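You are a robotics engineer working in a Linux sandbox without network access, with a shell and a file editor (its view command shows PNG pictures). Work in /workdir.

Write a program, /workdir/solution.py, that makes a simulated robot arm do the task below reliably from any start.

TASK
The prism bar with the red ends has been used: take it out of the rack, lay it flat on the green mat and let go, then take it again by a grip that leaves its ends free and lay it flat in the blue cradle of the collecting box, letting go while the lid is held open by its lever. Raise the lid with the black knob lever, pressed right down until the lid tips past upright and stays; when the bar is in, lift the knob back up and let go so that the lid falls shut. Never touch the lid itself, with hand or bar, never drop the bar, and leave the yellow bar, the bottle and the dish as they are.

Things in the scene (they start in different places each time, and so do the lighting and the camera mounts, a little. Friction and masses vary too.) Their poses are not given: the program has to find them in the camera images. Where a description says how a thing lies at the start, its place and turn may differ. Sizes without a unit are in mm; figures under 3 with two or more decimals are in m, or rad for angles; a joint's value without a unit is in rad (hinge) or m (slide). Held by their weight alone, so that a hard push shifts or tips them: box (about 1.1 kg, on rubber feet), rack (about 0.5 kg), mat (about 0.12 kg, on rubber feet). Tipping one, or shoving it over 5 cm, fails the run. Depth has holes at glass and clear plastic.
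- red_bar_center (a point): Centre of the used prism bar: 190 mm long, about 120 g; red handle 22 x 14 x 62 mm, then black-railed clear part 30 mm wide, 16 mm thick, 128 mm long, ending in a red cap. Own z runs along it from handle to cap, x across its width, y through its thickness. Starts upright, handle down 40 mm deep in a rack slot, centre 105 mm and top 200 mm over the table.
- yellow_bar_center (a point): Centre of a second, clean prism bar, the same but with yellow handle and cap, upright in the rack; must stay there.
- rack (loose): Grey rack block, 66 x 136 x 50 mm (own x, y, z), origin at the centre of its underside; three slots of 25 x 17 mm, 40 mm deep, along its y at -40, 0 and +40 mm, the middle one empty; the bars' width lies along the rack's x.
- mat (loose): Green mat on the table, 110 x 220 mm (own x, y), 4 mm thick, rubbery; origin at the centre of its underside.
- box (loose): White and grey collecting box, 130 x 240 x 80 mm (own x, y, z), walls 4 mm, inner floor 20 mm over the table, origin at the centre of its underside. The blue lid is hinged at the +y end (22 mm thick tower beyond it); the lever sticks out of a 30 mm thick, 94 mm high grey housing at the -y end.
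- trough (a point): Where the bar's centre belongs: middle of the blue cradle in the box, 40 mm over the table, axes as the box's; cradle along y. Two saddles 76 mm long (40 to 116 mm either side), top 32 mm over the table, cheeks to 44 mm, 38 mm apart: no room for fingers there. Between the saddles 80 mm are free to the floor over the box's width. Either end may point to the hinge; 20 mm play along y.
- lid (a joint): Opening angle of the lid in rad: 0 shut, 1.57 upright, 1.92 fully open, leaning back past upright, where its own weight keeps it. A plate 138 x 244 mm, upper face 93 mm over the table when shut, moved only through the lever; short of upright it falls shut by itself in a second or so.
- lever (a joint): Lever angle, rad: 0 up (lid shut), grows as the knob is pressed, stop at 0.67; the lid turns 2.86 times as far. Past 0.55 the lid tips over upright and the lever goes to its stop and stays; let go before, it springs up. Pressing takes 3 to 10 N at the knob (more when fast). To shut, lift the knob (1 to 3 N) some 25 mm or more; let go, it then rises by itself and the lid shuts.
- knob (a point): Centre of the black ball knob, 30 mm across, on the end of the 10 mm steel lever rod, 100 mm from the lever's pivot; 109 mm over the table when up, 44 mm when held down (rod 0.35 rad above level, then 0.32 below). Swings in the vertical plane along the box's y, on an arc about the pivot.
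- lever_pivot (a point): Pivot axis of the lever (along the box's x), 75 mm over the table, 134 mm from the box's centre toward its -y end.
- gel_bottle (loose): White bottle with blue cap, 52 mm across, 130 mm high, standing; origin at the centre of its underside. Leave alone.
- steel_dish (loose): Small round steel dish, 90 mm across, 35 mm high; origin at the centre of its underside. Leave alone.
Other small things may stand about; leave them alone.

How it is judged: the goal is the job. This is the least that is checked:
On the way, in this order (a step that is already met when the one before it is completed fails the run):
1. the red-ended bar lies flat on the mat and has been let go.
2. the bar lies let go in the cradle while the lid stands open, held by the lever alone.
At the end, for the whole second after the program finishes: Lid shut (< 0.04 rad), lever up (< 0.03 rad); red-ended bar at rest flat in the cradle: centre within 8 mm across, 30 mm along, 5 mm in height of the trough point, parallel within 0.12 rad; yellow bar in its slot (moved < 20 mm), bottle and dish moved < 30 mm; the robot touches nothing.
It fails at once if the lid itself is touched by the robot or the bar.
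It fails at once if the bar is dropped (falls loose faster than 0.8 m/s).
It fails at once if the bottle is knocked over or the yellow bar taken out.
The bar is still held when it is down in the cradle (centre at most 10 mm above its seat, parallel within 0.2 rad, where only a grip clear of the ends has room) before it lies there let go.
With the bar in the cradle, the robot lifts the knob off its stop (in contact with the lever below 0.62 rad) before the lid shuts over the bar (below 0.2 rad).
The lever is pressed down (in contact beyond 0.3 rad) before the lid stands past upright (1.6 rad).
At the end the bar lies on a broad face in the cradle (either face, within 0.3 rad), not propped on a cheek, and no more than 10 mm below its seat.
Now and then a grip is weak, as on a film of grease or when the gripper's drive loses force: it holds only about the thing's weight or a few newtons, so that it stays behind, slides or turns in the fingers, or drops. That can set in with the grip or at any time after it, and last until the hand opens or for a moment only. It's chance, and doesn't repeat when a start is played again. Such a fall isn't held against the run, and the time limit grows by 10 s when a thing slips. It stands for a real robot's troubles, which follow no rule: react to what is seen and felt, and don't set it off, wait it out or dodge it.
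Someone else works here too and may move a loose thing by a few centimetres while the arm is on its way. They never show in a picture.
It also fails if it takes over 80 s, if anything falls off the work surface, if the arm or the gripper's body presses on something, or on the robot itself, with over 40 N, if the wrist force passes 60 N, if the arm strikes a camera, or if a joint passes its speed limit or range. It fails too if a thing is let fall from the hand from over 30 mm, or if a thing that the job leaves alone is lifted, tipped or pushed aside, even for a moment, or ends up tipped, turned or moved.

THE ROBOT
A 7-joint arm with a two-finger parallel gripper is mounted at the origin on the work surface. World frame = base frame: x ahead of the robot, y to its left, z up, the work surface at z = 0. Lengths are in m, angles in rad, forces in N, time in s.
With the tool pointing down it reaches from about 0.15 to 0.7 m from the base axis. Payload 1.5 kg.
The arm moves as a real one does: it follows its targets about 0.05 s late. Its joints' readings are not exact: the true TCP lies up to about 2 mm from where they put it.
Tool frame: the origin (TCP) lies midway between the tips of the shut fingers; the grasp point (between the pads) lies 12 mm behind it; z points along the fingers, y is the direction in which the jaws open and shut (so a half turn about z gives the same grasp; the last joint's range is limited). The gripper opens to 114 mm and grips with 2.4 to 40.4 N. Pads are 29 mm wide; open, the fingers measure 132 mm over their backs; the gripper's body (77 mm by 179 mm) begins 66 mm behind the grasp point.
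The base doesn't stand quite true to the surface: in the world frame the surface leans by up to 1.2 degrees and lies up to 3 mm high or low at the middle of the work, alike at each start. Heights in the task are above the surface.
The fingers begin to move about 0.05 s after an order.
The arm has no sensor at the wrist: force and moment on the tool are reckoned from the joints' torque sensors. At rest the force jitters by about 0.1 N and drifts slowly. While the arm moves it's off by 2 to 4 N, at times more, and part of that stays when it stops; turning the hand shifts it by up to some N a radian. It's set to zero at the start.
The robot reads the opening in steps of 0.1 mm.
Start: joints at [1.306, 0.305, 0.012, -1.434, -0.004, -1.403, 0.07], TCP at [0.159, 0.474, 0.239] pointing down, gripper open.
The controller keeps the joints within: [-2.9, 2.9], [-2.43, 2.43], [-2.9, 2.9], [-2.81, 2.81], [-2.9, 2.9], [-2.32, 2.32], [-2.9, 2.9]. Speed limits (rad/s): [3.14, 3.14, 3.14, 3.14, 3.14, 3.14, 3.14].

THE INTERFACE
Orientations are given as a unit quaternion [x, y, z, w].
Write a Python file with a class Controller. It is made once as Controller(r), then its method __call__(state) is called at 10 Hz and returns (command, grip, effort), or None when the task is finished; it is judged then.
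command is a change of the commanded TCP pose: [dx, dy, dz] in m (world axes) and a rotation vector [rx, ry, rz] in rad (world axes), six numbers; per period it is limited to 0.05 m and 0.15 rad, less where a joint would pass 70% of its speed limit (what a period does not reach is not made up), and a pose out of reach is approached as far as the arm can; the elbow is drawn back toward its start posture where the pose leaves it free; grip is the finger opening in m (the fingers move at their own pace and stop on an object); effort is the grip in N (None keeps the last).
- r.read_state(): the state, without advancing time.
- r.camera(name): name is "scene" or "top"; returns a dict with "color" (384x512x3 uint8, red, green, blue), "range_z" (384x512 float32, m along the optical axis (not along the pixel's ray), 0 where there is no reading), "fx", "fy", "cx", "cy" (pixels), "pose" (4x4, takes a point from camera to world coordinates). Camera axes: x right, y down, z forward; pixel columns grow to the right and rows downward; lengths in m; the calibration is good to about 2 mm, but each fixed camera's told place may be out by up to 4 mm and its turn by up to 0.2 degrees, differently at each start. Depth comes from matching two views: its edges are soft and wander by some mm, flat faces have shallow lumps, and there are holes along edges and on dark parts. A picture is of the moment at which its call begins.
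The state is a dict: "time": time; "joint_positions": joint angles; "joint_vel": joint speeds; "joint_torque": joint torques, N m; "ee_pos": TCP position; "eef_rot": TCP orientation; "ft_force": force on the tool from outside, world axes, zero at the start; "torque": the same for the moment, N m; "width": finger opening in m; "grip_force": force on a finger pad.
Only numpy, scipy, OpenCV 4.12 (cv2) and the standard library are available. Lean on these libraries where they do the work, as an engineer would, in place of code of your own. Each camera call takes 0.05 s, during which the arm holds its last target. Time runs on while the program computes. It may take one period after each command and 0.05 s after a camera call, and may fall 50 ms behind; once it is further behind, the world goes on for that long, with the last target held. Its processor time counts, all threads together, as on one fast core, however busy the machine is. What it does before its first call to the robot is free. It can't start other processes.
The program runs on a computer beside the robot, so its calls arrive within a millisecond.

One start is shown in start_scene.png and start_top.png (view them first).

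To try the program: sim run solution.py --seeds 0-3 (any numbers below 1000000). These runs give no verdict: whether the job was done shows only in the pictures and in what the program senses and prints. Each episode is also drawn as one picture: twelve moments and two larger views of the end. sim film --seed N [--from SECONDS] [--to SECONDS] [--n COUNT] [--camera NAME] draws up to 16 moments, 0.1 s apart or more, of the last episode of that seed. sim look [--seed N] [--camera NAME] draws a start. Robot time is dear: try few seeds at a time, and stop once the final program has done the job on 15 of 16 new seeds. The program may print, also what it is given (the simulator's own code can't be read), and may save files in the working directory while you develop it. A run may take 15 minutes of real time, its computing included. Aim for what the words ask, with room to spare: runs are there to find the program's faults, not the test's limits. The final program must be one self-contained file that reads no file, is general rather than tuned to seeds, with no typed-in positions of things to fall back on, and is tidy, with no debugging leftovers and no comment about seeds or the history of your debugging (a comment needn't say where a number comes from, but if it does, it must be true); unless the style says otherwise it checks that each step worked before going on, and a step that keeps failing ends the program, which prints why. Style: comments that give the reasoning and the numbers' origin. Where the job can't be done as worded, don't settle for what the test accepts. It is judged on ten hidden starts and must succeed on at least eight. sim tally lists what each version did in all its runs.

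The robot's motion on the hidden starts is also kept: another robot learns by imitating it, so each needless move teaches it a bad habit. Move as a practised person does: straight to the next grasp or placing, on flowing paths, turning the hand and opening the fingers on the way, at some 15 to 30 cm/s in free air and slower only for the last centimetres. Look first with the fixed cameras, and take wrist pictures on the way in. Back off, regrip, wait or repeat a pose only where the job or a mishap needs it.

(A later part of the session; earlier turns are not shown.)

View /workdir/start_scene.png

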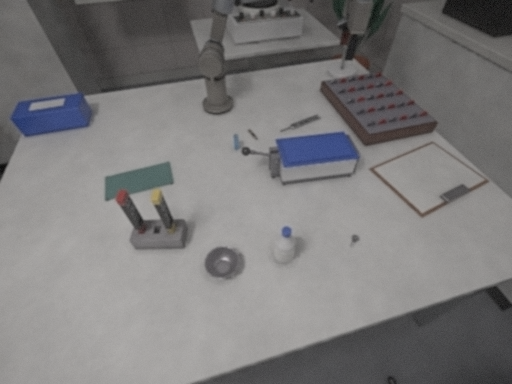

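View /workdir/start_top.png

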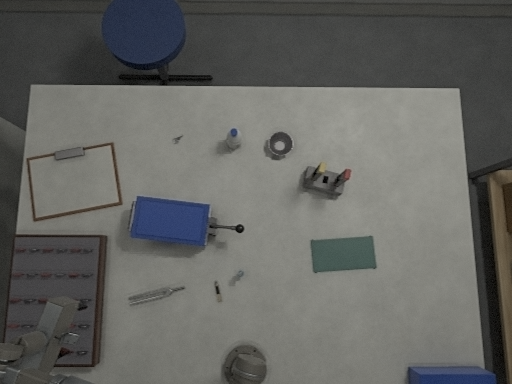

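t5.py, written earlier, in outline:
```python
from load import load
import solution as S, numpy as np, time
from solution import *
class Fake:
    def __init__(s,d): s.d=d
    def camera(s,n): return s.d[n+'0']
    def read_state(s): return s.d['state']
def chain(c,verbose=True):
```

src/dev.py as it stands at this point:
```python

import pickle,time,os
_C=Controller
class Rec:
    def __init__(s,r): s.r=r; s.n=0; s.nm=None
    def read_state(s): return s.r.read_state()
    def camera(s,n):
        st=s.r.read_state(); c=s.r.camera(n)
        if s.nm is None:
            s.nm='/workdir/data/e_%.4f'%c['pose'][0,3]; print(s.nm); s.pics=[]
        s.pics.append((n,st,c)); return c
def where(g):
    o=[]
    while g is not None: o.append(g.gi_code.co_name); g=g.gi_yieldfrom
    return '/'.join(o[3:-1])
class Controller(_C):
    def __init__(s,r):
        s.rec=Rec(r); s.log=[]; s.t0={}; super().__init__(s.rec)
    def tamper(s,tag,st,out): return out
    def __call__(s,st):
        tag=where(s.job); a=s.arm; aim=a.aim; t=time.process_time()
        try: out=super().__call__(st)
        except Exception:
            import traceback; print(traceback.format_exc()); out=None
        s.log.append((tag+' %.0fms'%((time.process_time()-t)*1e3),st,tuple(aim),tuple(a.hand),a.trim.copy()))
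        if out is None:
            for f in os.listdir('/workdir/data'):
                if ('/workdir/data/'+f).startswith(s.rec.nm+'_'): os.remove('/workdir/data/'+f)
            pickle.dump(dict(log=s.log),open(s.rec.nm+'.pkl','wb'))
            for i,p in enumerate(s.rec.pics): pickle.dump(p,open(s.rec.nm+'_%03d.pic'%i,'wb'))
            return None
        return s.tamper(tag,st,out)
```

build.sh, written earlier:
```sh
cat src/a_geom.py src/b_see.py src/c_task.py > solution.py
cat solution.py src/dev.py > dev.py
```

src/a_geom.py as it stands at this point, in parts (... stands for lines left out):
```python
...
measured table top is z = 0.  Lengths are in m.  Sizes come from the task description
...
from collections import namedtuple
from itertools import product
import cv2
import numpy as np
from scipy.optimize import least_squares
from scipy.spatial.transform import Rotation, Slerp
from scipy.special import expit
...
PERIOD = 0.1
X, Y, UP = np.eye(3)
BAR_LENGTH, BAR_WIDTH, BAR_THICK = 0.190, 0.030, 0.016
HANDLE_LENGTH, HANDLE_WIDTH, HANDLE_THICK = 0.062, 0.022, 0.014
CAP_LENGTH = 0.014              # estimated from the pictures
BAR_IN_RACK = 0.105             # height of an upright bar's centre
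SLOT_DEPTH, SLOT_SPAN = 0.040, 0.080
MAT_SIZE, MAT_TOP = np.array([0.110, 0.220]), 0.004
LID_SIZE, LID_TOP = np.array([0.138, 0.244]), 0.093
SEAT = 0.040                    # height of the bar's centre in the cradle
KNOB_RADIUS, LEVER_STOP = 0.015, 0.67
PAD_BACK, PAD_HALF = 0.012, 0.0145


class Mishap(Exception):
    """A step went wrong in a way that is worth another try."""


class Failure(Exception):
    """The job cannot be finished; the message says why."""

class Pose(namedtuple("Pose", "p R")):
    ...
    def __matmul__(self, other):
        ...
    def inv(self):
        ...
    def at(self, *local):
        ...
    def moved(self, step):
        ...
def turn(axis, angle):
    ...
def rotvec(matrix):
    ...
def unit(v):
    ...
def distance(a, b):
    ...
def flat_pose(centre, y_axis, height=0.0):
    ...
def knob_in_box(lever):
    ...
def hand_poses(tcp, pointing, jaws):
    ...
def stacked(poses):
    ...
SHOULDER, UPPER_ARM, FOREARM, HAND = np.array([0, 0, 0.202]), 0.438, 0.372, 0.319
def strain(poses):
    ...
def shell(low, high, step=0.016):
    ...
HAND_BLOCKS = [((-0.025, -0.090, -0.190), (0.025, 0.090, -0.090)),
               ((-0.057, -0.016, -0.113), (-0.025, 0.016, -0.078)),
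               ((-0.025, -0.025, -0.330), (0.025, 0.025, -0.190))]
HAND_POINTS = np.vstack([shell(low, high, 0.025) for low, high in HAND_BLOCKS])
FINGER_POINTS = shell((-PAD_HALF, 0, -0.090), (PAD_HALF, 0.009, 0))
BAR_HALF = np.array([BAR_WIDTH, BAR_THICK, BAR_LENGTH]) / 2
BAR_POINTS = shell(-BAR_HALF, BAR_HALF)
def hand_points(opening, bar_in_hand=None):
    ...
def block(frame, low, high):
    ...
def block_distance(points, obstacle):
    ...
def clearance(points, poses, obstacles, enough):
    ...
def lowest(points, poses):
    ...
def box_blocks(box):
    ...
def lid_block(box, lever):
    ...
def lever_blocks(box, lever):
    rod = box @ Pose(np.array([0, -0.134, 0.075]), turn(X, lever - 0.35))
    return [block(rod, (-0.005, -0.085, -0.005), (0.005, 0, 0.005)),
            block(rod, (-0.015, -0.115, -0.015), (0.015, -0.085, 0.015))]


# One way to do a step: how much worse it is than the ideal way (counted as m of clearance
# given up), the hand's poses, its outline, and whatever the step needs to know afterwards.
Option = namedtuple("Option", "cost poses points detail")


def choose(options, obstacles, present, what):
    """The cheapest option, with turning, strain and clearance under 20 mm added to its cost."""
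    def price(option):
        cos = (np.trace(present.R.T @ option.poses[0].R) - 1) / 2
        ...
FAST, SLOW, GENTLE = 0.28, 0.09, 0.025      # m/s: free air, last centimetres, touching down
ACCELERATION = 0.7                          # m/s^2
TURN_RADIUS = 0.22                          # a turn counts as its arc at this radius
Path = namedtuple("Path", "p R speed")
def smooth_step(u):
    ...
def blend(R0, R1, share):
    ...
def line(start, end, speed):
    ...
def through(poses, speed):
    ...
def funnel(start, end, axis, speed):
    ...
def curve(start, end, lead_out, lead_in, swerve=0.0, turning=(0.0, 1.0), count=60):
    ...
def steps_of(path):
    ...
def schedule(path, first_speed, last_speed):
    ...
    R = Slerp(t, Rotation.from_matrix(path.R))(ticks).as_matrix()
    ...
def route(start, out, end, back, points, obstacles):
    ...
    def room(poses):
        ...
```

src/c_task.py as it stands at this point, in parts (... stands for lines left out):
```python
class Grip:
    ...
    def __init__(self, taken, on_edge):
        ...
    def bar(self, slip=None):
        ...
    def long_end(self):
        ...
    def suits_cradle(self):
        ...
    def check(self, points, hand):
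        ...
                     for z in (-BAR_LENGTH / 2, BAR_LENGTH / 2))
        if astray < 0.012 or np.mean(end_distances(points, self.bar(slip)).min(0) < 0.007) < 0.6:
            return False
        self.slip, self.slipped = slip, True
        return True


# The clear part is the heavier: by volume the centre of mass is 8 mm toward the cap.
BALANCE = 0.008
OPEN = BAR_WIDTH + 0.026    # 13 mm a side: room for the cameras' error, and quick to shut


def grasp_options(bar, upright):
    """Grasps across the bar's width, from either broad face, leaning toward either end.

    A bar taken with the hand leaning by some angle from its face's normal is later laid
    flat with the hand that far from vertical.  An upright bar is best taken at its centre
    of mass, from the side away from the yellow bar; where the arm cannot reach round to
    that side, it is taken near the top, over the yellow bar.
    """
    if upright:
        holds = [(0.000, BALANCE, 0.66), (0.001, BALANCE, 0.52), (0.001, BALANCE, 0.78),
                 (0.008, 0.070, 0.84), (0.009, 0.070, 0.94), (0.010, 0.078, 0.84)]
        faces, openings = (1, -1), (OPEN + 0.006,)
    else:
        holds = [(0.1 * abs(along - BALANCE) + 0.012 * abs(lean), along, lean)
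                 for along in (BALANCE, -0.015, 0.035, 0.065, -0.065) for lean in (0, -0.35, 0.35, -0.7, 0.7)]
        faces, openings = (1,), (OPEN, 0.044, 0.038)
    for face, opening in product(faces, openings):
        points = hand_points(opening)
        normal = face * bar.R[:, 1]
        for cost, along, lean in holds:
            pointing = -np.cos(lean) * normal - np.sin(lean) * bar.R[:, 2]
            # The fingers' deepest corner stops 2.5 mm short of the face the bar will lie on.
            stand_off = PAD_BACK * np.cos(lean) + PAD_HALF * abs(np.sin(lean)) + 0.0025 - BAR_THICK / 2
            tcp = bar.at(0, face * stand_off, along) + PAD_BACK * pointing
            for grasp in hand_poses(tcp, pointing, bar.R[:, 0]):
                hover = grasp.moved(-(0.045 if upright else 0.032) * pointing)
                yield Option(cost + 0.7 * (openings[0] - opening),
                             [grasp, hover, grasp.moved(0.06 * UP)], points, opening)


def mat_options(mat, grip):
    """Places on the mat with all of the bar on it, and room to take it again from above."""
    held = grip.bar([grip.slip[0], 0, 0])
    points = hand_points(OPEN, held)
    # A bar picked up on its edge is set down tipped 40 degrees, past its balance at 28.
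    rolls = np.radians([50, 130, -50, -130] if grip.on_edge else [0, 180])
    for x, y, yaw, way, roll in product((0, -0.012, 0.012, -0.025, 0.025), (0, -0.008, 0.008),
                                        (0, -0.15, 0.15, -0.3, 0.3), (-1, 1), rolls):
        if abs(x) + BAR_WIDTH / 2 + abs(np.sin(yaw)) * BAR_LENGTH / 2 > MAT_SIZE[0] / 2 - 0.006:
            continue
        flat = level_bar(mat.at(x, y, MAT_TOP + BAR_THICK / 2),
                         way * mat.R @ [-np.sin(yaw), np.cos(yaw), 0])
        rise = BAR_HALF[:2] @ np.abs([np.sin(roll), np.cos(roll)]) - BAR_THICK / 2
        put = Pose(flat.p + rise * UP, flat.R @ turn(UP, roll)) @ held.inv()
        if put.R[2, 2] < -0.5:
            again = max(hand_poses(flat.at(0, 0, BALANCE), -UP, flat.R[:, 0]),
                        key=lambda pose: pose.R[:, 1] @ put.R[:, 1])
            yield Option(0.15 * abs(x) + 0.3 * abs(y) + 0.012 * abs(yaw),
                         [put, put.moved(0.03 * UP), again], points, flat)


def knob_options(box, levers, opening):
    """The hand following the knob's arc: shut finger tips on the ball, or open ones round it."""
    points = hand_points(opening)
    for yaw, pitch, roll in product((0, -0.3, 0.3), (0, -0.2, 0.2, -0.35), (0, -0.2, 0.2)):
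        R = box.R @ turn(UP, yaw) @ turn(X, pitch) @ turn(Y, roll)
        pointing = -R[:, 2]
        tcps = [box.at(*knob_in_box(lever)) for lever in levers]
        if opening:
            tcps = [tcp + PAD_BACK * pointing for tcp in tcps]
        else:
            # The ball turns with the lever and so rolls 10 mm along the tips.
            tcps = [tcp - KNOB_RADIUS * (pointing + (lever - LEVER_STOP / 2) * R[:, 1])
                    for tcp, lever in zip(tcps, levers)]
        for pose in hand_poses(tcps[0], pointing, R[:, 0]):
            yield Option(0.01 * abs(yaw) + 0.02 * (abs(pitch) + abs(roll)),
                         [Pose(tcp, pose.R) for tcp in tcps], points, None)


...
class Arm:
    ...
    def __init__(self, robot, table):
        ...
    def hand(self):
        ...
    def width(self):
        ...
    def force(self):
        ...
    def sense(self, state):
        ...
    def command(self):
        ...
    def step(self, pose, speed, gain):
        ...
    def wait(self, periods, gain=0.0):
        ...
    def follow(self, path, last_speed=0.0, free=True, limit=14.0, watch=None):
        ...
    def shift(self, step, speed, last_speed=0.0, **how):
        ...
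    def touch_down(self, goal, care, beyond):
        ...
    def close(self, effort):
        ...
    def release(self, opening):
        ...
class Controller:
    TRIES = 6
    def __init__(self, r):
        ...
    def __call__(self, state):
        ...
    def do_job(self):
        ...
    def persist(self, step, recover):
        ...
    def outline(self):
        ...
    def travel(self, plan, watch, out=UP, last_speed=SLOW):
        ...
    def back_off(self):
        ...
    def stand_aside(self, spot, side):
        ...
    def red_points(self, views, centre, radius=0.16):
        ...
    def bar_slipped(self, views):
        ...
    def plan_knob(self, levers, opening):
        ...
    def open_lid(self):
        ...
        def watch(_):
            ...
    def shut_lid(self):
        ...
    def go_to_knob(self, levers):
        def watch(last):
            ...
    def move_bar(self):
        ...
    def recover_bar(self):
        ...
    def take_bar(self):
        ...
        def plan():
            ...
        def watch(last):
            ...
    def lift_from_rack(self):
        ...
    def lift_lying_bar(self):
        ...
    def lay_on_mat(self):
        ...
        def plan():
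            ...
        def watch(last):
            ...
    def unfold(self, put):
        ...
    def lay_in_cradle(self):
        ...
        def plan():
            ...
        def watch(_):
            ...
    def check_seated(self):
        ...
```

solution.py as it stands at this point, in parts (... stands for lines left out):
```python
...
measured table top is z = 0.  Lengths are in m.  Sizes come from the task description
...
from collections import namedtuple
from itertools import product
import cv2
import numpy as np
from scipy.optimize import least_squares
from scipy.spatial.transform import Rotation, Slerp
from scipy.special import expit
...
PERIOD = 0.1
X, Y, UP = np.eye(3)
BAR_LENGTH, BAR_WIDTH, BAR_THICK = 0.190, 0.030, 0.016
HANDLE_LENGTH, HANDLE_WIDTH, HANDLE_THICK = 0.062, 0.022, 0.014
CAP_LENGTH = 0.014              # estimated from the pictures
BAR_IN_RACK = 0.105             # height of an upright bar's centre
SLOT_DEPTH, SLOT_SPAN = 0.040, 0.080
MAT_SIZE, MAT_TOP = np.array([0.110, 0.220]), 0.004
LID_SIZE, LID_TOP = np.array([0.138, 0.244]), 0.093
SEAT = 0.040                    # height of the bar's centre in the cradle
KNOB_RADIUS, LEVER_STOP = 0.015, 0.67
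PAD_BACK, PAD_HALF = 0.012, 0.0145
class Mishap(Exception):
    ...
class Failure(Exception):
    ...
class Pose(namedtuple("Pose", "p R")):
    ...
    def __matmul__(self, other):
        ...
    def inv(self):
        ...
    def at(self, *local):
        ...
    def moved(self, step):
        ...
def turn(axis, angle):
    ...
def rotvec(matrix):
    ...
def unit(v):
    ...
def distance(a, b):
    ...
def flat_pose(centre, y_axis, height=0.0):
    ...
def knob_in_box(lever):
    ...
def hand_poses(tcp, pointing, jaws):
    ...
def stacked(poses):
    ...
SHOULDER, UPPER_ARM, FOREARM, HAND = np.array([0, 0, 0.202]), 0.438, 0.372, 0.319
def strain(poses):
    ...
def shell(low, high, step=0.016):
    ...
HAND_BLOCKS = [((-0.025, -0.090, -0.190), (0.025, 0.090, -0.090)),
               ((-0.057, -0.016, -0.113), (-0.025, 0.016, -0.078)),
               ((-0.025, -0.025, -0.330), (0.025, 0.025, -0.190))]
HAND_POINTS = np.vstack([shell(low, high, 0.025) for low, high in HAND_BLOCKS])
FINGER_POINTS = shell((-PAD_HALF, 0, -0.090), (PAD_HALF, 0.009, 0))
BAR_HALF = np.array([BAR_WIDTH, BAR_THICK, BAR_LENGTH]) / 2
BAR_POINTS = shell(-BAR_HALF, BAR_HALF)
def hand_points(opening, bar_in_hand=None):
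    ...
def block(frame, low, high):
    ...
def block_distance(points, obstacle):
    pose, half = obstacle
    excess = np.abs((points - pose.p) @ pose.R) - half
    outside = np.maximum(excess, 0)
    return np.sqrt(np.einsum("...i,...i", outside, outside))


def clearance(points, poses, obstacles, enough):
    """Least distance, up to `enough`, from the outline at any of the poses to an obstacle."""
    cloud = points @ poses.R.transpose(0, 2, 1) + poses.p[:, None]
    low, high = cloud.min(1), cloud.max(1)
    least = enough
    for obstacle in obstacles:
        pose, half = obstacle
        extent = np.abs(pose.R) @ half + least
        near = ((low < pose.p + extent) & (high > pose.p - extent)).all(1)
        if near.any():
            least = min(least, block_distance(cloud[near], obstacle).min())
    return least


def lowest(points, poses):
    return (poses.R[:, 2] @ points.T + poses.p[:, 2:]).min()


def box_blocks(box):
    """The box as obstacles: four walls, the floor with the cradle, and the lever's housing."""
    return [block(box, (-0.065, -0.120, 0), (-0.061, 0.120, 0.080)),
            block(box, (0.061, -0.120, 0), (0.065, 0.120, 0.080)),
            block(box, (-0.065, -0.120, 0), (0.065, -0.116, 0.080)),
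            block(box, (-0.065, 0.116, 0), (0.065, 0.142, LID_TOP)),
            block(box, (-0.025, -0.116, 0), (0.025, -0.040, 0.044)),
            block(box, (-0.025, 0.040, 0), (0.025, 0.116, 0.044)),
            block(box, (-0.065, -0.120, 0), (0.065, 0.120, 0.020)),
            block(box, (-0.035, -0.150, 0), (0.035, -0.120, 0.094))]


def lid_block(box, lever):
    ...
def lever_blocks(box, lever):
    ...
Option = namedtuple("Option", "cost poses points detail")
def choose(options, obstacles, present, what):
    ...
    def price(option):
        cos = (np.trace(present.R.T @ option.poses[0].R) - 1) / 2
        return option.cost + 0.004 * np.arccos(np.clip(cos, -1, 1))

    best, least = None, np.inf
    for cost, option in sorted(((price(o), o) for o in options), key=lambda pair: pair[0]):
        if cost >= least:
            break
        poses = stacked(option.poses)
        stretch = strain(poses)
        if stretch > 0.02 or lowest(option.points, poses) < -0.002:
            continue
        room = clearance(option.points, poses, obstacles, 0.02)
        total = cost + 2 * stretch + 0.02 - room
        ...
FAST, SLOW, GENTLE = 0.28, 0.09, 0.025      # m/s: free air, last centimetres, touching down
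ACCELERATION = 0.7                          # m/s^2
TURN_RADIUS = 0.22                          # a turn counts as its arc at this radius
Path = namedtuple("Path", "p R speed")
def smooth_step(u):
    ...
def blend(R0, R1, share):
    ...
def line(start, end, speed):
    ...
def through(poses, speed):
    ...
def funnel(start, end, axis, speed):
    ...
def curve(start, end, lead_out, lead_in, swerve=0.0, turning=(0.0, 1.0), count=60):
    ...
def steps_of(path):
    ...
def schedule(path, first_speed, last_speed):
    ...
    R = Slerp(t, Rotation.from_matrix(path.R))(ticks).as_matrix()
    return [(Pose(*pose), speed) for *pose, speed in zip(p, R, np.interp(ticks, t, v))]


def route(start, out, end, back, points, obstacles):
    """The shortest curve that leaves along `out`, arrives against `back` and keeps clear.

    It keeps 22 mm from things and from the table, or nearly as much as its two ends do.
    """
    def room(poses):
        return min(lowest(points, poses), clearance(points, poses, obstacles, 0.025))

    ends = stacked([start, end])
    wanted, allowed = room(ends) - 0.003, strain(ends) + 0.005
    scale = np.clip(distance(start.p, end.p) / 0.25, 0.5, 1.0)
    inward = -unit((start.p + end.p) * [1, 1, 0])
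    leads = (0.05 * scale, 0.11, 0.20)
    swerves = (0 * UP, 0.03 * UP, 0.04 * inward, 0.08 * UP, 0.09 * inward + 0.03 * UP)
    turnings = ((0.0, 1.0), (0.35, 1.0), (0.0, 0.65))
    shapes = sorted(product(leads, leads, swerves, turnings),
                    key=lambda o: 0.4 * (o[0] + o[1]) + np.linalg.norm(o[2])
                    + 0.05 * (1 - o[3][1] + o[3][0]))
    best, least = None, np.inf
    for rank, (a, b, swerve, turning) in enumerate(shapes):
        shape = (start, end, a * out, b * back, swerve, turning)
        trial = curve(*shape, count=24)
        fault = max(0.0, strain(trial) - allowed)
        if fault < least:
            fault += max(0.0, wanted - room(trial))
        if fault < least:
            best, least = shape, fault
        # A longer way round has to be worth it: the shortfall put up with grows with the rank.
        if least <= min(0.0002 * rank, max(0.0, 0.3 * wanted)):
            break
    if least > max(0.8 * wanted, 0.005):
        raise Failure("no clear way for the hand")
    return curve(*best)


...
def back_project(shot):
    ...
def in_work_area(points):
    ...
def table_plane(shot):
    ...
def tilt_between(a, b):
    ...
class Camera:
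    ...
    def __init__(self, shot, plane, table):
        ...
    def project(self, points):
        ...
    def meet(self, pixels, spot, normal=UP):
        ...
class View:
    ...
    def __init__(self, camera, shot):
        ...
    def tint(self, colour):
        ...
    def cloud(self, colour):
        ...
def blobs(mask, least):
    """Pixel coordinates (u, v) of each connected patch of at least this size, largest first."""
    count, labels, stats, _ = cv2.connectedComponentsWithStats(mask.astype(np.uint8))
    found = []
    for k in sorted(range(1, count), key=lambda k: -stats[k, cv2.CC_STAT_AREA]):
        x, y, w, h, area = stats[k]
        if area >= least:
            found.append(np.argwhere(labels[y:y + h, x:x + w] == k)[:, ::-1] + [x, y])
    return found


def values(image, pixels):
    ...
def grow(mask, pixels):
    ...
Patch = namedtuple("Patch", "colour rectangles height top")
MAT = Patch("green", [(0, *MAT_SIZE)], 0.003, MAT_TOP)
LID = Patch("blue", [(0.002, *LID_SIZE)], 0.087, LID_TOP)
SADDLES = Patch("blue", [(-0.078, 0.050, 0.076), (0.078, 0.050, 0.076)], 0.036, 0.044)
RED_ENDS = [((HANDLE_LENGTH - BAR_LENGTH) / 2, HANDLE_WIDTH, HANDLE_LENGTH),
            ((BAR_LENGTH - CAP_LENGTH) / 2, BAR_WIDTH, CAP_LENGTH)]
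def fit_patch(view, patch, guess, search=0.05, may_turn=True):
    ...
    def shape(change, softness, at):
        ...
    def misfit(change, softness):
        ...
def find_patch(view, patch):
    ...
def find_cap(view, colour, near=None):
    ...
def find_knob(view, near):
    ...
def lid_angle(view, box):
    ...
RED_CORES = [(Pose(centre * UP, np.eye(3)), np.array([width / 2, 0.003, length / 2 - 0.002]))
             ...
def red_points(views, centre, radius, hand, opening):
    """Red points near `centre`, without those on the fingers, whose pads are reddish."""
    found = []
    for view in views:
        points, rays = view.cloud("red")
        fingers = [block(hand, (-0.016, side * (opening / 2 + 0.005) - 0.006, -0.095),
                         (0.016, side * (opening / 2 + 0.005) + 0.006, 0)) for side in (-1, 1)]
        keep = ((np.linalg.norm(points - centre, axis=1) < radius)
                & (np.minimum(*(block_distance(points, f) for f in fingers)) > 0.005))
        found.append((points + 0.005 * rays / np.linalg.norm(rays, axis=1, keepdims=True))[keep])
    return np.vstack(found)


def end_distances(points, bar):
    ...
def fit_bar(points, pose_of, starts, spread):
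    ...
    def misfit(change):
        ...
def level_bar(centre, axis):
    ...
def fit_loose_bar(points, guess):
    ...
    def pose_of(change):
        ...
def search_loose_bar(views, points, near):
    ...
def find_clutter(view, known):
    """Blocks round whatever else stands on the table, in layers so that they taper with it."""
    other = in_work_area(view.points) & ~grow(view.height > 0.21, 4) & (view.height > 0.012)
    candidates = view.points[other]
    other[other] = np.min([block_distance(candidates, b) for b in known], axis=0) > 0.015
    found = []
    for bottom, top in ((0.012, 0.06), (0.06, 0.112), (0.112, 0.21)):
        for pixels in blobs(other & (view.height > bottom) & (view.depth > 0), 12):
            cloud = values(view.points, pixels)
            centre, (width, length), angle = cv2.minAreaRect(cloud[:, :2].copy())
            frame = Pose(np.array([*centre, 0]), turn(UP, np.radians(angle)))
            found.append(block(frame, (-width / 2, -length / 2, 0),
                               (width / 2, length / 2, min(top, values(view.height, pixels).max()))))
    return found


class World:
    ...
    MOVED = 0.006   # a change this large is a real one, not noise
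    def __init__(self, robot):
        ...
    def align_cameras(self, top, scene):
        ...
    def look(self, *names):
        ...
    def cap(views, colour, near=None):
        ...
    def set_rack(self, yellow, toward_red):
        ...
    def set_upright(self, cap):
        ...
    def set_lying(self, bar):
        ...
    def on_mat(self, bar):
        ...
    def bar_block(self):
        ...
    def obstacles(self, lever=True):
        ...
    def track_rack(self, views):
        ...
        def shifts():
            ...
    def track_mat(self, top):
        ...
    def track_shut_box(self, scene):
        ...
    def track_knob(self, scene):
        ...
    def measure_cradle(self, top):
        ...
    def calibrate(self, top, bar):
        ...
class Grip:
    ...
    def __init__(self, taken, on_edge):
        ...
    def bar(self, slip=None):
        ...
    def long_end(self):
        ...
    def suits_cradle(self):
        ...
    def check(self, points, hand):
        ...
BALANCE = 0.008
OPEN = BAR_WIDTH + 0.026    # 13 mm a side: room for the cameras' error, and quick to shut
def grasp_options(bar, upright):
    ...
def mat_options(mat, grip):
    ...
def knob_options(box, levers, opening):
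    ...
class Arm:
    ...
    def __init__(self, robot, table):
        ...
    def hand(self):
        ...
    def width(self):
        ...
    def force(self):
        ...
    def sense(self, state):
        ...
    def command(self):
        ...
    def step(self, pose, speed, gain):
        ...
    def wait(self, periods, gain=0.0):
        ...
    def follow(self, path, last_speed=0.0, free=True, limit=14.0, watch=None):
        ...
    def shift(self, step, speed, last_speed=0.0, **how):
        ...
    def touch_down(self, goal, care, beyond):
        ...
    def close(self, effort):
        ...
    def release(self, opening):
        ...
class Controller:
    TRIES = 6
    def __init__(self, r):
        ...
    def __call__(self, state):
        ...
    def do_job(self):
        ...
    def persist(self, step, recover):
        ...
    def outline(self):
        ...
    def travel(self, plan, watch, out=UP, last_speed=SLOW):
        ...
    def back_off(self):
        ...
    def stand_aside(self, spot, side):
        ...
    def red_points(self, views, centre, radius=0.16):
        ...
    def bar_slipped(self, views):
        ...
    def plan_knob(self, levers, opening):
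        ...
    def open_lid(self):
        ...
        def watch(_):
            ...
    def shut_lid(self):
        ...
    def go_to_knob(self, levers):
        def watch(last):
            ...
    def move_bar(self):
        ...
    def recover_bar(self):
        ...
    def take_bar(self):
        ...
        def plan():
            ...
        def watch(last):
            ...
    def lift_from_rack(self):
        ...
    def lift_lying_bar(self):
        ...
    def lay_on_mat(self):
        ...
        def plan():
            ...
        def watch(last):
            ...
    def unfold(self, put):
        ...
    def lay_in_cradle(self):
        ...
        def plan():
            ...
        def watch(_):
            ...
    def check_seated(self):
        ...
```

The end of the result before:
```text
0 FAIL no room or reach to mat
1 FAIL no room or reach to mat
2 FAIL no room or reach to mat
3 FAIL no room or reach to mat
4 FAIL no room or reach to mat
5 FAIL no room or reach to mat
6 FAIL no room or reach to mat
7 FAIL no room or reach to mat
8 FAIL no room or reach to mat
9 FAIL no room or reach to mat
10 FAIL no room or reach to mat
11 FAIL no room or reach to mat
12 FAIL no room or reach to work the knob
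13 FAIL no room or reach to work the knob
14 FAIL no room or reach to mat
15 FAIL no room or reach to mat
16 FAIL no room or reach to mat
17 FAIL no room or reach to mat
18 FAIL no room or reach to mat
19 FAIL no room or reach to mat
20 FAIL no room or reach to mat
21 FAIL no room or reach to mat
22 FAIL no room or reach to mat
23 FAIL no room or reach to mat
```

```bash
cd /workdir; cat > ed.py <<'E'
class F:
    def __init__(s,n): s.n='src/'+n; s.s=open(s.n).read()
    def rep(s,a,b):
        assert s.s.count(a)==1,(s.s.count(a),a); s.s=s.s.replace(a,b); s.w()
    def between(s,a,b,new):
        i=s.s.index(a); j=s.s.index(b,i); s.s=s.s[:i]+new+s.s[j:]; s.w()
    def w(s): open(s.n,'w').write(s.s)
A,B,C=F('a_geom.py'),F('b_see.py'),F('c_task.py')
E
python3 - <<'E'
from ed import *
A.rep('''given up), the hand's poses, its outline, and whatever the step needs to know afterwards.
Option = namedtuple("Option", "cost poses points detail")''','''given up), the hand's poses, its outline, whatever the step needs to know afterwards, and
# a pose that the empty hand must be able to take next.
Option = namedtuple("Option", "cost poses points detail then", defaults=(None, None))''')
A.rep('''0.02)
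        total =''','''0.02)
        if option.then is not None:
            room = clearance(hand_points(OPEN), stacked([option.then]), obstacles, room)
        total =''')
A.rep('''PAD_BACK, PAD_HALF = 0.012, 0.0145
''','''PAD_BACK, PAD_HALF = 0.012, 0.0145
BALANCE = 0.008                 # by volume, the centre of mass lies this far toward the cap
OPEN = BAR_WIDTH + 0.026        # 13 mm a side: room for the cameras' error, and quick to shut
''')
C.between("# The clear part is the heavier","def grasp_options","")
C.rep("[put, put.moved(0.03 * UP), again], points, flat)","[put, put.moved(0.03 * UP)], points, flat, again)")
C.rep("for tcp in tcps], points, None)","for tcp in tcps], points)")
E
sh build.sh; OMP_NUM_THREADS=1 python3 t5.py;  python3 -c "
from t5 import *
D=load()
for i in (12,13):
    w=Controller(Fake(D[i])).world; print(w.box.p,w.box.R[:,1],w.rack.p)
    for p,h in w.clutter: print(p.p,h)
"
```

```text
0 0.15 7 knobtilt 0.00 grasp c0.000 clr 40 mat c0.000 clr 40 turn 1.6 re c0.000 bottle 24 [(29,(1.0),0),(27,(1.1),0),(16,(1.1),0),(13,(1.9),0),(14,(1.1),0),(20,(1.2),0)] [2, 2, 3, 20, 4, 9, 2, 7, 7]
1 0.12 7 knobtilt 0.00 grasp c0.000 clr 40 mat c0.000 clr 40 turn 1.6 re c0.000 bottle 40 [(29,(1.0),0),(22,(1.5),0),(16,(1.1),0),(13,(1.9),0),(14,(1.0),0),(12,(1.1),0)] [2, 2, 62, 17, 2, 7, 2, 2, 4]
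2 0.12 7 knobtilt 0.20 grasp c0.000 clr 40 mat c0.000 clr 40 turn 1.6 re c0.000 bottle 40 [(30,(1.0),0),(27,(1.1),0),(16,(1.1),0),(13,(1.9),0),(14,(1.1),0),(18,(1.2),0)] [3, 2, 3, 20, 4, 8, 3, 9, 9]
3 FAIL no room or reach to work the knob
4 0.14 6 knobtilt 0.00 grasp c0.000 clr 40 mat c0.000 clr 21 turn 1.6 re c0.000 bottle 40 [(29,(1.0),0),(21,(1.5),0),(13,(1.2),0),(13,(1.9),0),(12,(1.0),0),(20,(1.2),0)] [2, 2, 58, 18, 7, 8, 3, 10, 6]
5 0.12 10 knobtilt 0.00 grasp c0.000 clr 40 mat c0.002 clr 39 turn 1.6 re c0.000 bottle 40 [(29,(1.0),0),(27,(1.1),0),(11,(1.2),0),(13,(1.9),0),(13,(1.0),0),(18,(1.2),0)] [2, 2, 2, 21, 18, 9, 3, 3, 8]
6 0.13 7 knobtilt 0.00 grasp c0.000 clr 40 mat c0.000 clr 40 turn 1.6 re c0.000 bottle 40 [(29,(1.0),0),(27,(1.1),0),(16,(1.1),0),(13,(1.9),0),(10,(1.0),0),(20,(1.2),0)] [2, 2, 2, 17, 3, 7, 2, 4, 6]
7 FAIL no room or reach to work the knob
8 0.14 10 knobtilt 0.00 grasp c0.000 clr 40 mat c0.000 clr 40 turn 1.6 re c0.000 bottle 40 [(29,(1.0),0),(27,(1.1),0),(13,(1.1),0),(13,(1.9),0),(14,(1.2),0),(13,(1.1),0)] [2, 3, 3, 21, 7, 9, 3, 9, 5]
9 FAIL no room or reach to work the knob
10 0.13 6 knobtilt 0.00 grasp c0.009 clr 23 mat c0.000 clr 40 turn 1.6 re c0.000 bottle 40 [(29,(1.0),0),(18,(1.1),0),(16,(1.1),0),(13,(1.3),0),(14,(1.1),0),(20,(1.2),0)] [2, 4, 13, 19, 10, 9, 3, 8, 7]
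11 0.12 7 knobtilt 0.00 grasp c0.009 clr 23 mat c0.002 clr 40 turn 1.6 re c0.000 bottle 40 [(29,(1.0),0),(18,(1.1),0),(15,(1.1),0),(13,(1.3),0),(14,(1.0),0),(20,(1.2),0)] [2, 4, 11, 19, 3, 7, 2, 2, 6]
12 FAIL no room or reach to work the knob
13 FAIL no room or reach to work the knob
14 0.12 10 knobtilt 0.20 grasp c0.009 clr 23 mat c0.000 clr 40 turn 1.6 re c0.000 bottle 40 [(27,(1.0),0),(20,(1.4),0),(16,(1.1),0),(13,(1.3),0),(14,(1.1),0),(20,(1.2),0)] [2, 4, 17, 17, 7, 7, 2, 59, 7]
15 0.13 7 knobtilt 0.00 grasp c0.009 clr 23 mat c0.002 clr 40 turn 1.6 re c0.000 bottle 40 [(29,(1.0),0),(18,(1.1),0),(12,(1.1),0),(13,(1.3),0),(14,(1.0),0),(20,(1.2),0)] [3, 4, 12, 19, 3, 8, 3, 3, 7]
16 FAIL no room or reach to work the knob
17 0.13 9 knobtilt 0.00 grasp c0.009 clr 23 mat c0.000 clr 40 turn 1.6 re c0.000 bottle 40 [(29,(1.0),0),(21,(1.4),0),(16,(1.1),2),(13,(1.3),0),(13,(1.1),0),(20,(1.2),0)] [3, 6, 24, 21, 8, 8, 3, 57, 7]
18 0.11 8 knobtilt 0.20 grasp c0.009 clr 23 mat c0.000 clr 40 turn 1.6 re c0.000 bottle 40 [(25,(1.0),0),(19,(1.2),0),(15,(1.1),0),(13,(1.3),0),(9,(1.0),0),(20,(1.2),0)] [3, 5, 13, 20, 3, 9, 3, 3, 8]
19 0.11 8 knobtilt 0.00 grasp c0.009 clr 23 mat c0.000 clr 40 turn 1.6 re c0.000 bottle 40 [(29,(1.0),0),(18,(1.1),0),(16,(1.1),0),(13,(1.3),0),(12,(1.0),0),(20,(1.2),0)] [2, 4, 9, 18, 7, 7, 2, 2, 6]
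20 0.11 7 knobtilt 0.00 grasp c0.000 clr 40 mat c0.000 clr 40 turn 1.6 re c0.000 bottle 40 [(29,(1.0),0),(27,(1.1),0),(16,(1.1),0),(13,(1.9),0),(14,(1.0),0),(18,(1.2),0)] [3, 2, 3, 25, 3, 10, 3, 3, 8]
21 0.12 6 knobtilt 0.00 grasp c0.009 clr 23 mat c0.000 clr 40 turn 1.6 re c0.000 bottle 40 [(29,(1.0),0),(19,(1.1),0),(15,(1.1),0),(13,(1.3),0),(14,(1.0),0),(20,(1.2),0)] [3, 6, 8, 22, 3, 9, 3, 3, 7]
22 0.12 7 knobtilt 0.00 grasp c0.001 clr 40 mat c0.002 clr 40 turn 1.6 re c0.000 bottle 40 [(29,(1.0),0),(24,(1.1),5),(16,(1.1),0),(12,(2.0),0),(13,(1.0),0),(20,(1.2),0)] [3, 9, 3, 23, 3, 8, 3, 3, 8]
23 FAIL no room or reach to work the knob
[0.629 0.172 0.   ] [0.107 0.994 0.   ] [ 0.613 -0.331  0.   ]
[0.292 0.637 0.03 ] [0.16  0.142 0.03 ]
[ 0.789 -0.171  0.015] [0.045 0.042 0.015]
[0.808 0.137 0.03 ] [0.027 0.025 0.03 ]
[ 0.63  -0.046  0.03 ] [0.035 0.014 0.03 ]
[0.301 0.015 0.028] [0.009 0.009 0.028]
[ 0.607 -0.035  0.03 ] [0.033 0.004 0.03 ]
[0.716 0.172 0.014] [0.02  0.002 0.014]
[0.805 0.135 0.056] [0.025 0.025 0.056]
[0.381 0.701 0.03 ] [0.003 0.007 0.03 ]
[0.807 0.137 0.064] [0.011 0.009 0.064]
[0.66  0.098 0.   ] [0.14 0.99 0.  ] [ 0.524 -0.21   0.   ]
[0.292 0.634 0.03 ] [0.142 0.159 0.03 ]
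[ 0.774 -0.095  0.014] [0.045 0.045 0.014]
[0.819 0.124 0.03 ] [0.02  0.027 0.03 ]
[0.303 0.016 0.03 ] [0.01  0.009 0.03 ]
[ 0.633 -0.122  0.03 ] [0.027 0.007 0.03 ]
[ 0.735 -0.007  0.013] [0.023 0.003 0.013]
[0.82  0.124 0.056] [0.019 0.024 0.056]
[0.824 0.124 0.065] [0.007 0.011 0.065]
```

```bash
cd /workdir; python3 - <<'E'
from ed import *
B.between("    other = in_work_area(view.points) & ~grow","    found = []",'''    raised = in_work_area(view.points) & (view.height > 0.012)
    taken = view.height > 0.21      # the arm
    taken[raised] |= np.min([block_distance(view.points[raised], b) for b in known], axis=0) < 0.008
    # Soft depth edges leave ghosts a few pixels wide round every tall thing.
    other = raised & ~grow(taken, 3)
''')
E
sh build.sh; OMP_NUM_THREADS=1 python3 t5.py
```

```text
0 0.18 7 knobtilt 0.00 grasp c0.000 clr 40 mat c0.000 clr 40 turn 1.6 re c0.000 bottle 24 [(29,(1.0),0),(27,(1.1),0),(16,(1.1),0),(13,(1.9),0),(14,(1.1),0),(20,(1.2),0)] [3, 2, 3, 19, 3, 7, 3, 7, 7]
1 0.16 6 knobtilt 0.00 grasp c0.000 clr 40 mat c0.000 clr 40 turn 1.6 re c0.000 bottle 40 [(29,(1.0),0),(22,(1.5),0),(16,(1.1),0),(13,(1.9),0),(14,(1.0),0),(12,(1.1),0)] [3, 2, 65, 19, 3, 8, 2, 2, 4]
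2 0.15 6 knobtilt 0.00 grasp c0.000 clr 40 mat c0.000 clr 40 turn 1.6 re c0.000 bottle 40 [(29,(1.0),0),(27,(1.1),0),(16,(1.1),0),(13,(1.9),0),(14,(1.1),0),(20,(1.2),0)] [2, 2, 2, 17, 3, 7, 2, 6, 6]
3 0.13 7 knobtilt 0.00 grasp c0.000 clr 40 mat c0.000 clr 30 turn 1.6 re c0.000 bottle 40 [(29,(1.0),0),(27,(1.1),0),(16,(1.1),0),(13,(1.9),0),(14,(1.1),0),(20,(1.2),0)] [2, 2, 2, 17, 3, 8, 3, 7, 7]
4 0.14 6 knobtilt 0.00 grasp c0.000 clr 40 mat c0.000 clr 21 turn 1.6 re c0.000 bottle 40 [(29,(1.0),0),(21,(1.5),0),(13,(1.2),0),(13,(1.9),0),(12,(1.0),0),(20,(1.2),0)] [3, 2, 60, 17, 7, 7, 2, 10, 7]
5 0.14 7 knobtilt 0.00 grasp c0.000 clr 40 mat c0.002 clr 39 turn 1.6 re c0.000 bottle 40 [(29,(1.0),0),(27,(1.1),0),(11,(1.2),0),(13,(1.9),0),(13,(1.0),0),(20,(1.2),0)] [3, 3, 3, 22, 18, 7, 3, 2, 6]
6 0.15 6 knobtilt 0.00 grasp c0.000 clr 40 mat c0.000 clr 40 turn 1.6 re c0.000 bottle 40 [(29,(1.0),0),(27,(1.1),0),(16,(1.1),0),(13,(1.9),0),(10,(1.0),0),(20,(1.2),0)] [2, 2, 2, 19, 3, 9, 3, 4, 6]
7 0.14 6 knobtilt 0.00 grasp c0.000 clr 40 mat c0.000 clr 23 turn 1.6 re c0.000 bottle 40 [(29,(1.0),0),(16,(1.6),0),(16,(1.1),0),(13,(1.9),0),(14,(1.0),0),(20,(1.2),0)] [3, 3, 64, 18, 3, 7, 3, 10, 6]
8 0.13 7 knobtilt 0.00 grasp c0.000 clr 40 mat c0.000 clr 40 turn 1.6 re c0.000 bottle 40 [(29,(1.0),0),(27,(1.1),0),(13,(1.1),0),(13,(1.9),0),(14,(1.2),0),(20,(1.2),0)] [3, 3, 3, 21, 6, 9, 3, 8, 8]
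9 0.15 6 knobtilt 0.00 grasp c0.000 clr 40 mat c0.000 clr 36 turn 1.6 re c0.000 bottle 40 [(29,(1.0),0),(27,(1.1),0),(12,(1.2),0),(13,(1.9),0),(14,(1.0),0),(20,(1.2),0)] [2, 2, 3, 22, 9, 8, 3, 3, 8]
10 0.13 6 knobtilt 0.00 grasp c0.009 clr 23 mat c0.000 clr 40 turn 1.6 re c0.000 bottle 40 [(29,(1.0),0),(18,(1.1),0),(16,(1.1),0),(13,(1.3),0),(14,(1.1),0),(20,(1.2),0)] [3, 5, 12, 19, 8, 9, 3, 8, 7]
11 0.13 7 knobtilt 0.00 grasp c0.009 clr 23 mat c0.002 clr 40 turn 1.6 re c0.000 bottle 40 [(29,(1.0),0),(18,(1.1),0),(15,(1.1),0),(13,(1.3),0),(14,(1.0),0),(20,(1.2),0)] [2, 4, 12, 21, 3, 8, 3, 3, 7]
12 0.13 7 knobtilt 0.00 grasp c0.009 clr 23 mat c0.000 clr 40 turn 1.6 re c0.000 bottle 40 [(29,(1.0),0),(20,(1.1),0),(14,(1.1),0),(13,(1.3),0),(14,(1.0),0),(20,(1.2),0)] [2, 4, 6, 19, 3, 7, 2, 2, 6]
13 0.14 6 knobtilt 0.00 grasp c0.000 clr 40 mat c0.000 clr 40 turn 1.6 re c0.000 bottle 40 [(29,(1.0),0),(15,(1.9),0),(16,(1.1),0),(13,(1.9),0),(14,(1.1),0),(18,(1.2),0)] [3, 2, 89, 19, 3, 9, 3, 71, 8]
14 0.14 6 knobtilt 0.00 grasp c0.009 clr 23 mat c0.000 clr 40 turn 1.6 re c0.000 bottle 40 [(29,(1.0),0),(17,(1.2),0),(16,(1.1),0),(13,(1.3),0),(14,(1.1),0),(20,(1.2),0)] [2, 3, 15, 17, 7, 7, 2, 55, 6]
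15 0.14 6 knobtilt 0.00 grasp c0.009 clr 23 mat c0.002 clr 40 turn 1.6 re c0.000 bottle 40 [(29,(1.0),0),(18,(1.1),0),(12,(1.1),0),(13,(1.3),0),(14,(1.0),0),(20,(1.2),0)] [2, 4, 11, 22, 3, 9, 3, 3, 8]
16 0.16 7 knobtilt 0.00 grasp c0.009 clr 23 mat c0.000 clr 40 turn 1.6 re c0.000 bottle 40 [(29,(1.0),0),(22,(1.3),0),(15,(1.1),0),(13,(1.3),0),(14,(1.0),0),(20,(1.2),0)] [2, 3, 6, 17, 3, 7, 2, 2, 6]
17 0.13 7 knobtilt 0.00 grasp c0.009 clr 23 mat c0.000 clr 40 turn 1.6 re c0.000 bottle 40 [(29,(1.0),0),(21,(1.4),0),(16,(1.1),2),(13,(1.3),0),(13,(1.1),0),(20,(1.2),0)] [2, 5, 18, 18, 7, 7, 2, 50, 7]
18 0.14 7 knobtilt 0.00 grasp c0.009 clr 23 mat c0.000 clr 40 turn 1.6 re c0.000 bottle 40 [(29,(1.0),0),(18,(1.2),0),(15,(1.1),0),(13,(1.3),0),(9,(1.0),0),(20,(1.2),0)] [2, 5, 8, 19, 3, 8, 3, 3, 6]
19 0.12 7 knobtilt 0.00 grasp c0.009 clr 23 mat c0.000 clr 40 turn 1.6 re c0.000 bottle 40 [(29,(1.0),0),(18,(1.1),0),(16,(1.1),0),(13,(1.3),0),(12,(1.0),0),(20,(1.2),0)] [2, 4, 8, 17, 7, 7, 2, 3, 6]
20 0.12 6 knobtilt 0.00 grasp c0.000 clr 40 mat c0.000 clr 40 turn 1.6 re c0.000 bottle 40 [(29,(1.0),0),(27,(1.1),0),(16,(1.1),0),(13,(1.9),0),(14,(1.0),0),(20,(1.2),0)] [2, 2, 2, 19, 3, 8, 3, 3, 7]
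21 0.12 6 knobtilt 0.00 grasp c0.009 clr 23 mat c0.000 clr 40 turn 1.6 re c0.000 bottle 40 [(29,(1.0),0),(19,(1.1),0),(15,(1.1),0),(13,(1.3),0),(14,(1.0),0),(20,(1.2),0)] [3, 5, 7, 20, 3, 8, 3, 3, 7]
22 0.13 7 knobtilt 0.00 grasp c0.001 clr 40 mat c0.002 clr 40 turn 1.6 re c0.000 bottle 40 [(29,(1.0),0),(24,(1.1),5),(16,(1.1),0),(12,(2.0),0),(13,(1.0),0),(20,(1.2),0)] [2, 7, 3, 19, 3, 7, 3, 3, 8]
23 0.14 6 knobtilt 0.00 grasp c0.000 clr 40 mat c0.002 clr 25 turn 1.6 re c0.000 bottle 35 [(29,(1.0),0),(22,(1.7),1),(16,(1.1),0),(13,(1.9),0),(14,(1.1),0),(20,(1.2),0)] [3, 3, 75, 20, 3, 8, 3, 8, 7]
```

```bash
cd /workdir; python3 - <<'E'
from ed import *
A.between("def clearance","def box_blocks",'''def clearance(points, poses, obstacles, enough):
    """For each pose, the least distance, up to `enough`, from the outline to an obstacle."""
    cloud = points @ poses.R.transpose(0, 2, 1) + poses.p[:, None]
    low, high = cloud.min(1), cloud.max(1)
    room = np.full(len(cloud), enough)
    for obstacle in obstacles:
        pose, half = obstacle
        extent = np.abs(pose.R) @ half + enough
        near = ((low < pose.p + extent) & (high > pose.p - extent)).all(1)
        if near.any():
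            room[near] = np.minimum(room[near], block_distance(cloud[near], obstacle).min(1))
    return room


def lowest(points, poses):
    return (poses.R[:, 2] @ points.T + poses.p[:, 2:]).min(1)


''')
A.rep("lowest(option.points, poses) <","lowest(option.points, poses).min() <")
A.rep("obstacles, 0.02)\n","obstacles, 0.02).min()\n")
A.rep("obstacles, room)\n","obstacles, room)[0]\n")
A.between("    It keeps 22 mm","    scale =",'''    It keeps 25 mm from things and from the table; close to an end that has less room,
    the margin tapers to what is there.
    """
    def room(poses):
        return np.minimum(lowest(points, poses), clearance(points, poses, obstacles, 0.025))

    def wanted(path):
        taper = 0.15 * np.linalg.norm(path.p[:, None] - ends.p, axis=2)
        return np.minimum((at_ends - 0.003 + taper).min(1), 0.025)

    ends = stacked([start, end])
    at_ends, allowed = room(ends), strain(ends) + 0.005
''')
A.rep("max(0.0, wanted - room(trial))","max(0.0, (wanted(trial) - room(trial)).max())")
A.between("        if least <= min(","    return curve(*best)",'''        if least <= min(0.0003 * rank, 0.007):
            break
    if least > 0.015:
        raise Failure("no clear way for the hand")
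''')
E
sed -i 's/,\.04))/,.04).min())/g' t5.py; sh build.sh; OMP_NUM_THREADS=1 python3 t5.py | cut -d' ' -f1,19-; sim run dev.py --seeds 10-13
```

```text
seed 10: ran (38.49 s, 0.09 s of it while the program computed)
  peaks (forces smoothed over 0.04 s; joint_speed as a share of its limit): {'wrist_N': 8.73, 'joint_speed': 0.64}
  printed:
    /workdir/data/e_0.3217
    12.6 s, move_bar: the bar is not where it was
    17.5 s, move_bar: the bar is not where it was
    22.4 s, move_bar: the bar is not where it was
    27.3 s, move_bar: the bar is not where it was
    32.2 s, move_bar: the bar is not where it was
    37.1 s, move_bar: the bar is not where it was
    Giving up: move_bar went wrong 6 times
seed 11: ran (24.11 s, 0.06 s of it while the program computed)
  peaks (forces smoothed over 0.04 s; joint_speed as a share of its limit): {'wrist_N': 9.0, 'joint_speed': 0.56}
  printed:
    /workdir/data/e_0.3396
    Done: the bar is in the cradle and the lid is shut.
seed 12: ran (24.17 s, 0.17 s of it while the program computed)
  peaks (forces smoothed over 0.04 s; joint_speed as a share of its limit): {'wrist_N': 8.53, 'joint_speed': 0.69}
  printed:
    /workdir/data/e_0.3353
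    Done: the bar is in the cradle and the lid is shut.
seed 13: ran (23.81 s, 0.06 s of it while the program computed)
  peaks (forces smoothed over 0.04 s; joint_speed as a share of its limit): {'wrist_N': 7.14, 'joint_speed': 0.56}; upsets: ['mat was moved 32 mm at 7.0 s']
  printed:
    /workdir/data/e_0.3494
    Done: the bar is in the cradle and the lid is shut.
seed 10 drawn, picture: /workdir/pics/film_36_10.png
seed 11 drawn, picture: /workdir/pics/film_36_11.png
seed 12 drawn, picture: /workdir/pics/film_36_12.png
seed 13 drawn, picture: /workdir/pics/film_36_13.png
4 run
Traceback (most recent call last):
  File "/workdir/t5.py", line 36, in <module>
    try: print(i,'%.2f'%t,len(c.world.clutter),chain(c))
                                               ~~~~~^^^
  File "/workdir/t5.py", line 22, in chain
    o+=' mat c%.3f clr %.0f turn %.1f'%(ch.cost,1e3*clearance(ch.points,stacked(ch.poses),w.obstacles(),.04),np.linalg.norm(rotvec(ch.poses[0].R@g.R.T)))
       ~~~~~~~~~~~~~~~~~~~~~~~~~~~~~~~^~~~~~~~~~~~~~~~~~~~~~~~~~~~~~~~~~~~~~~~~~~~~~~~~~~~~~~~~~~~~~~~~~~~~~~~~~~~~~~~~~~~~~~~~~~~~~~~~~~~~~~~~~~~~~~~~~~
TypeError: only length-1 arrays can be converted to Python scalars
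```

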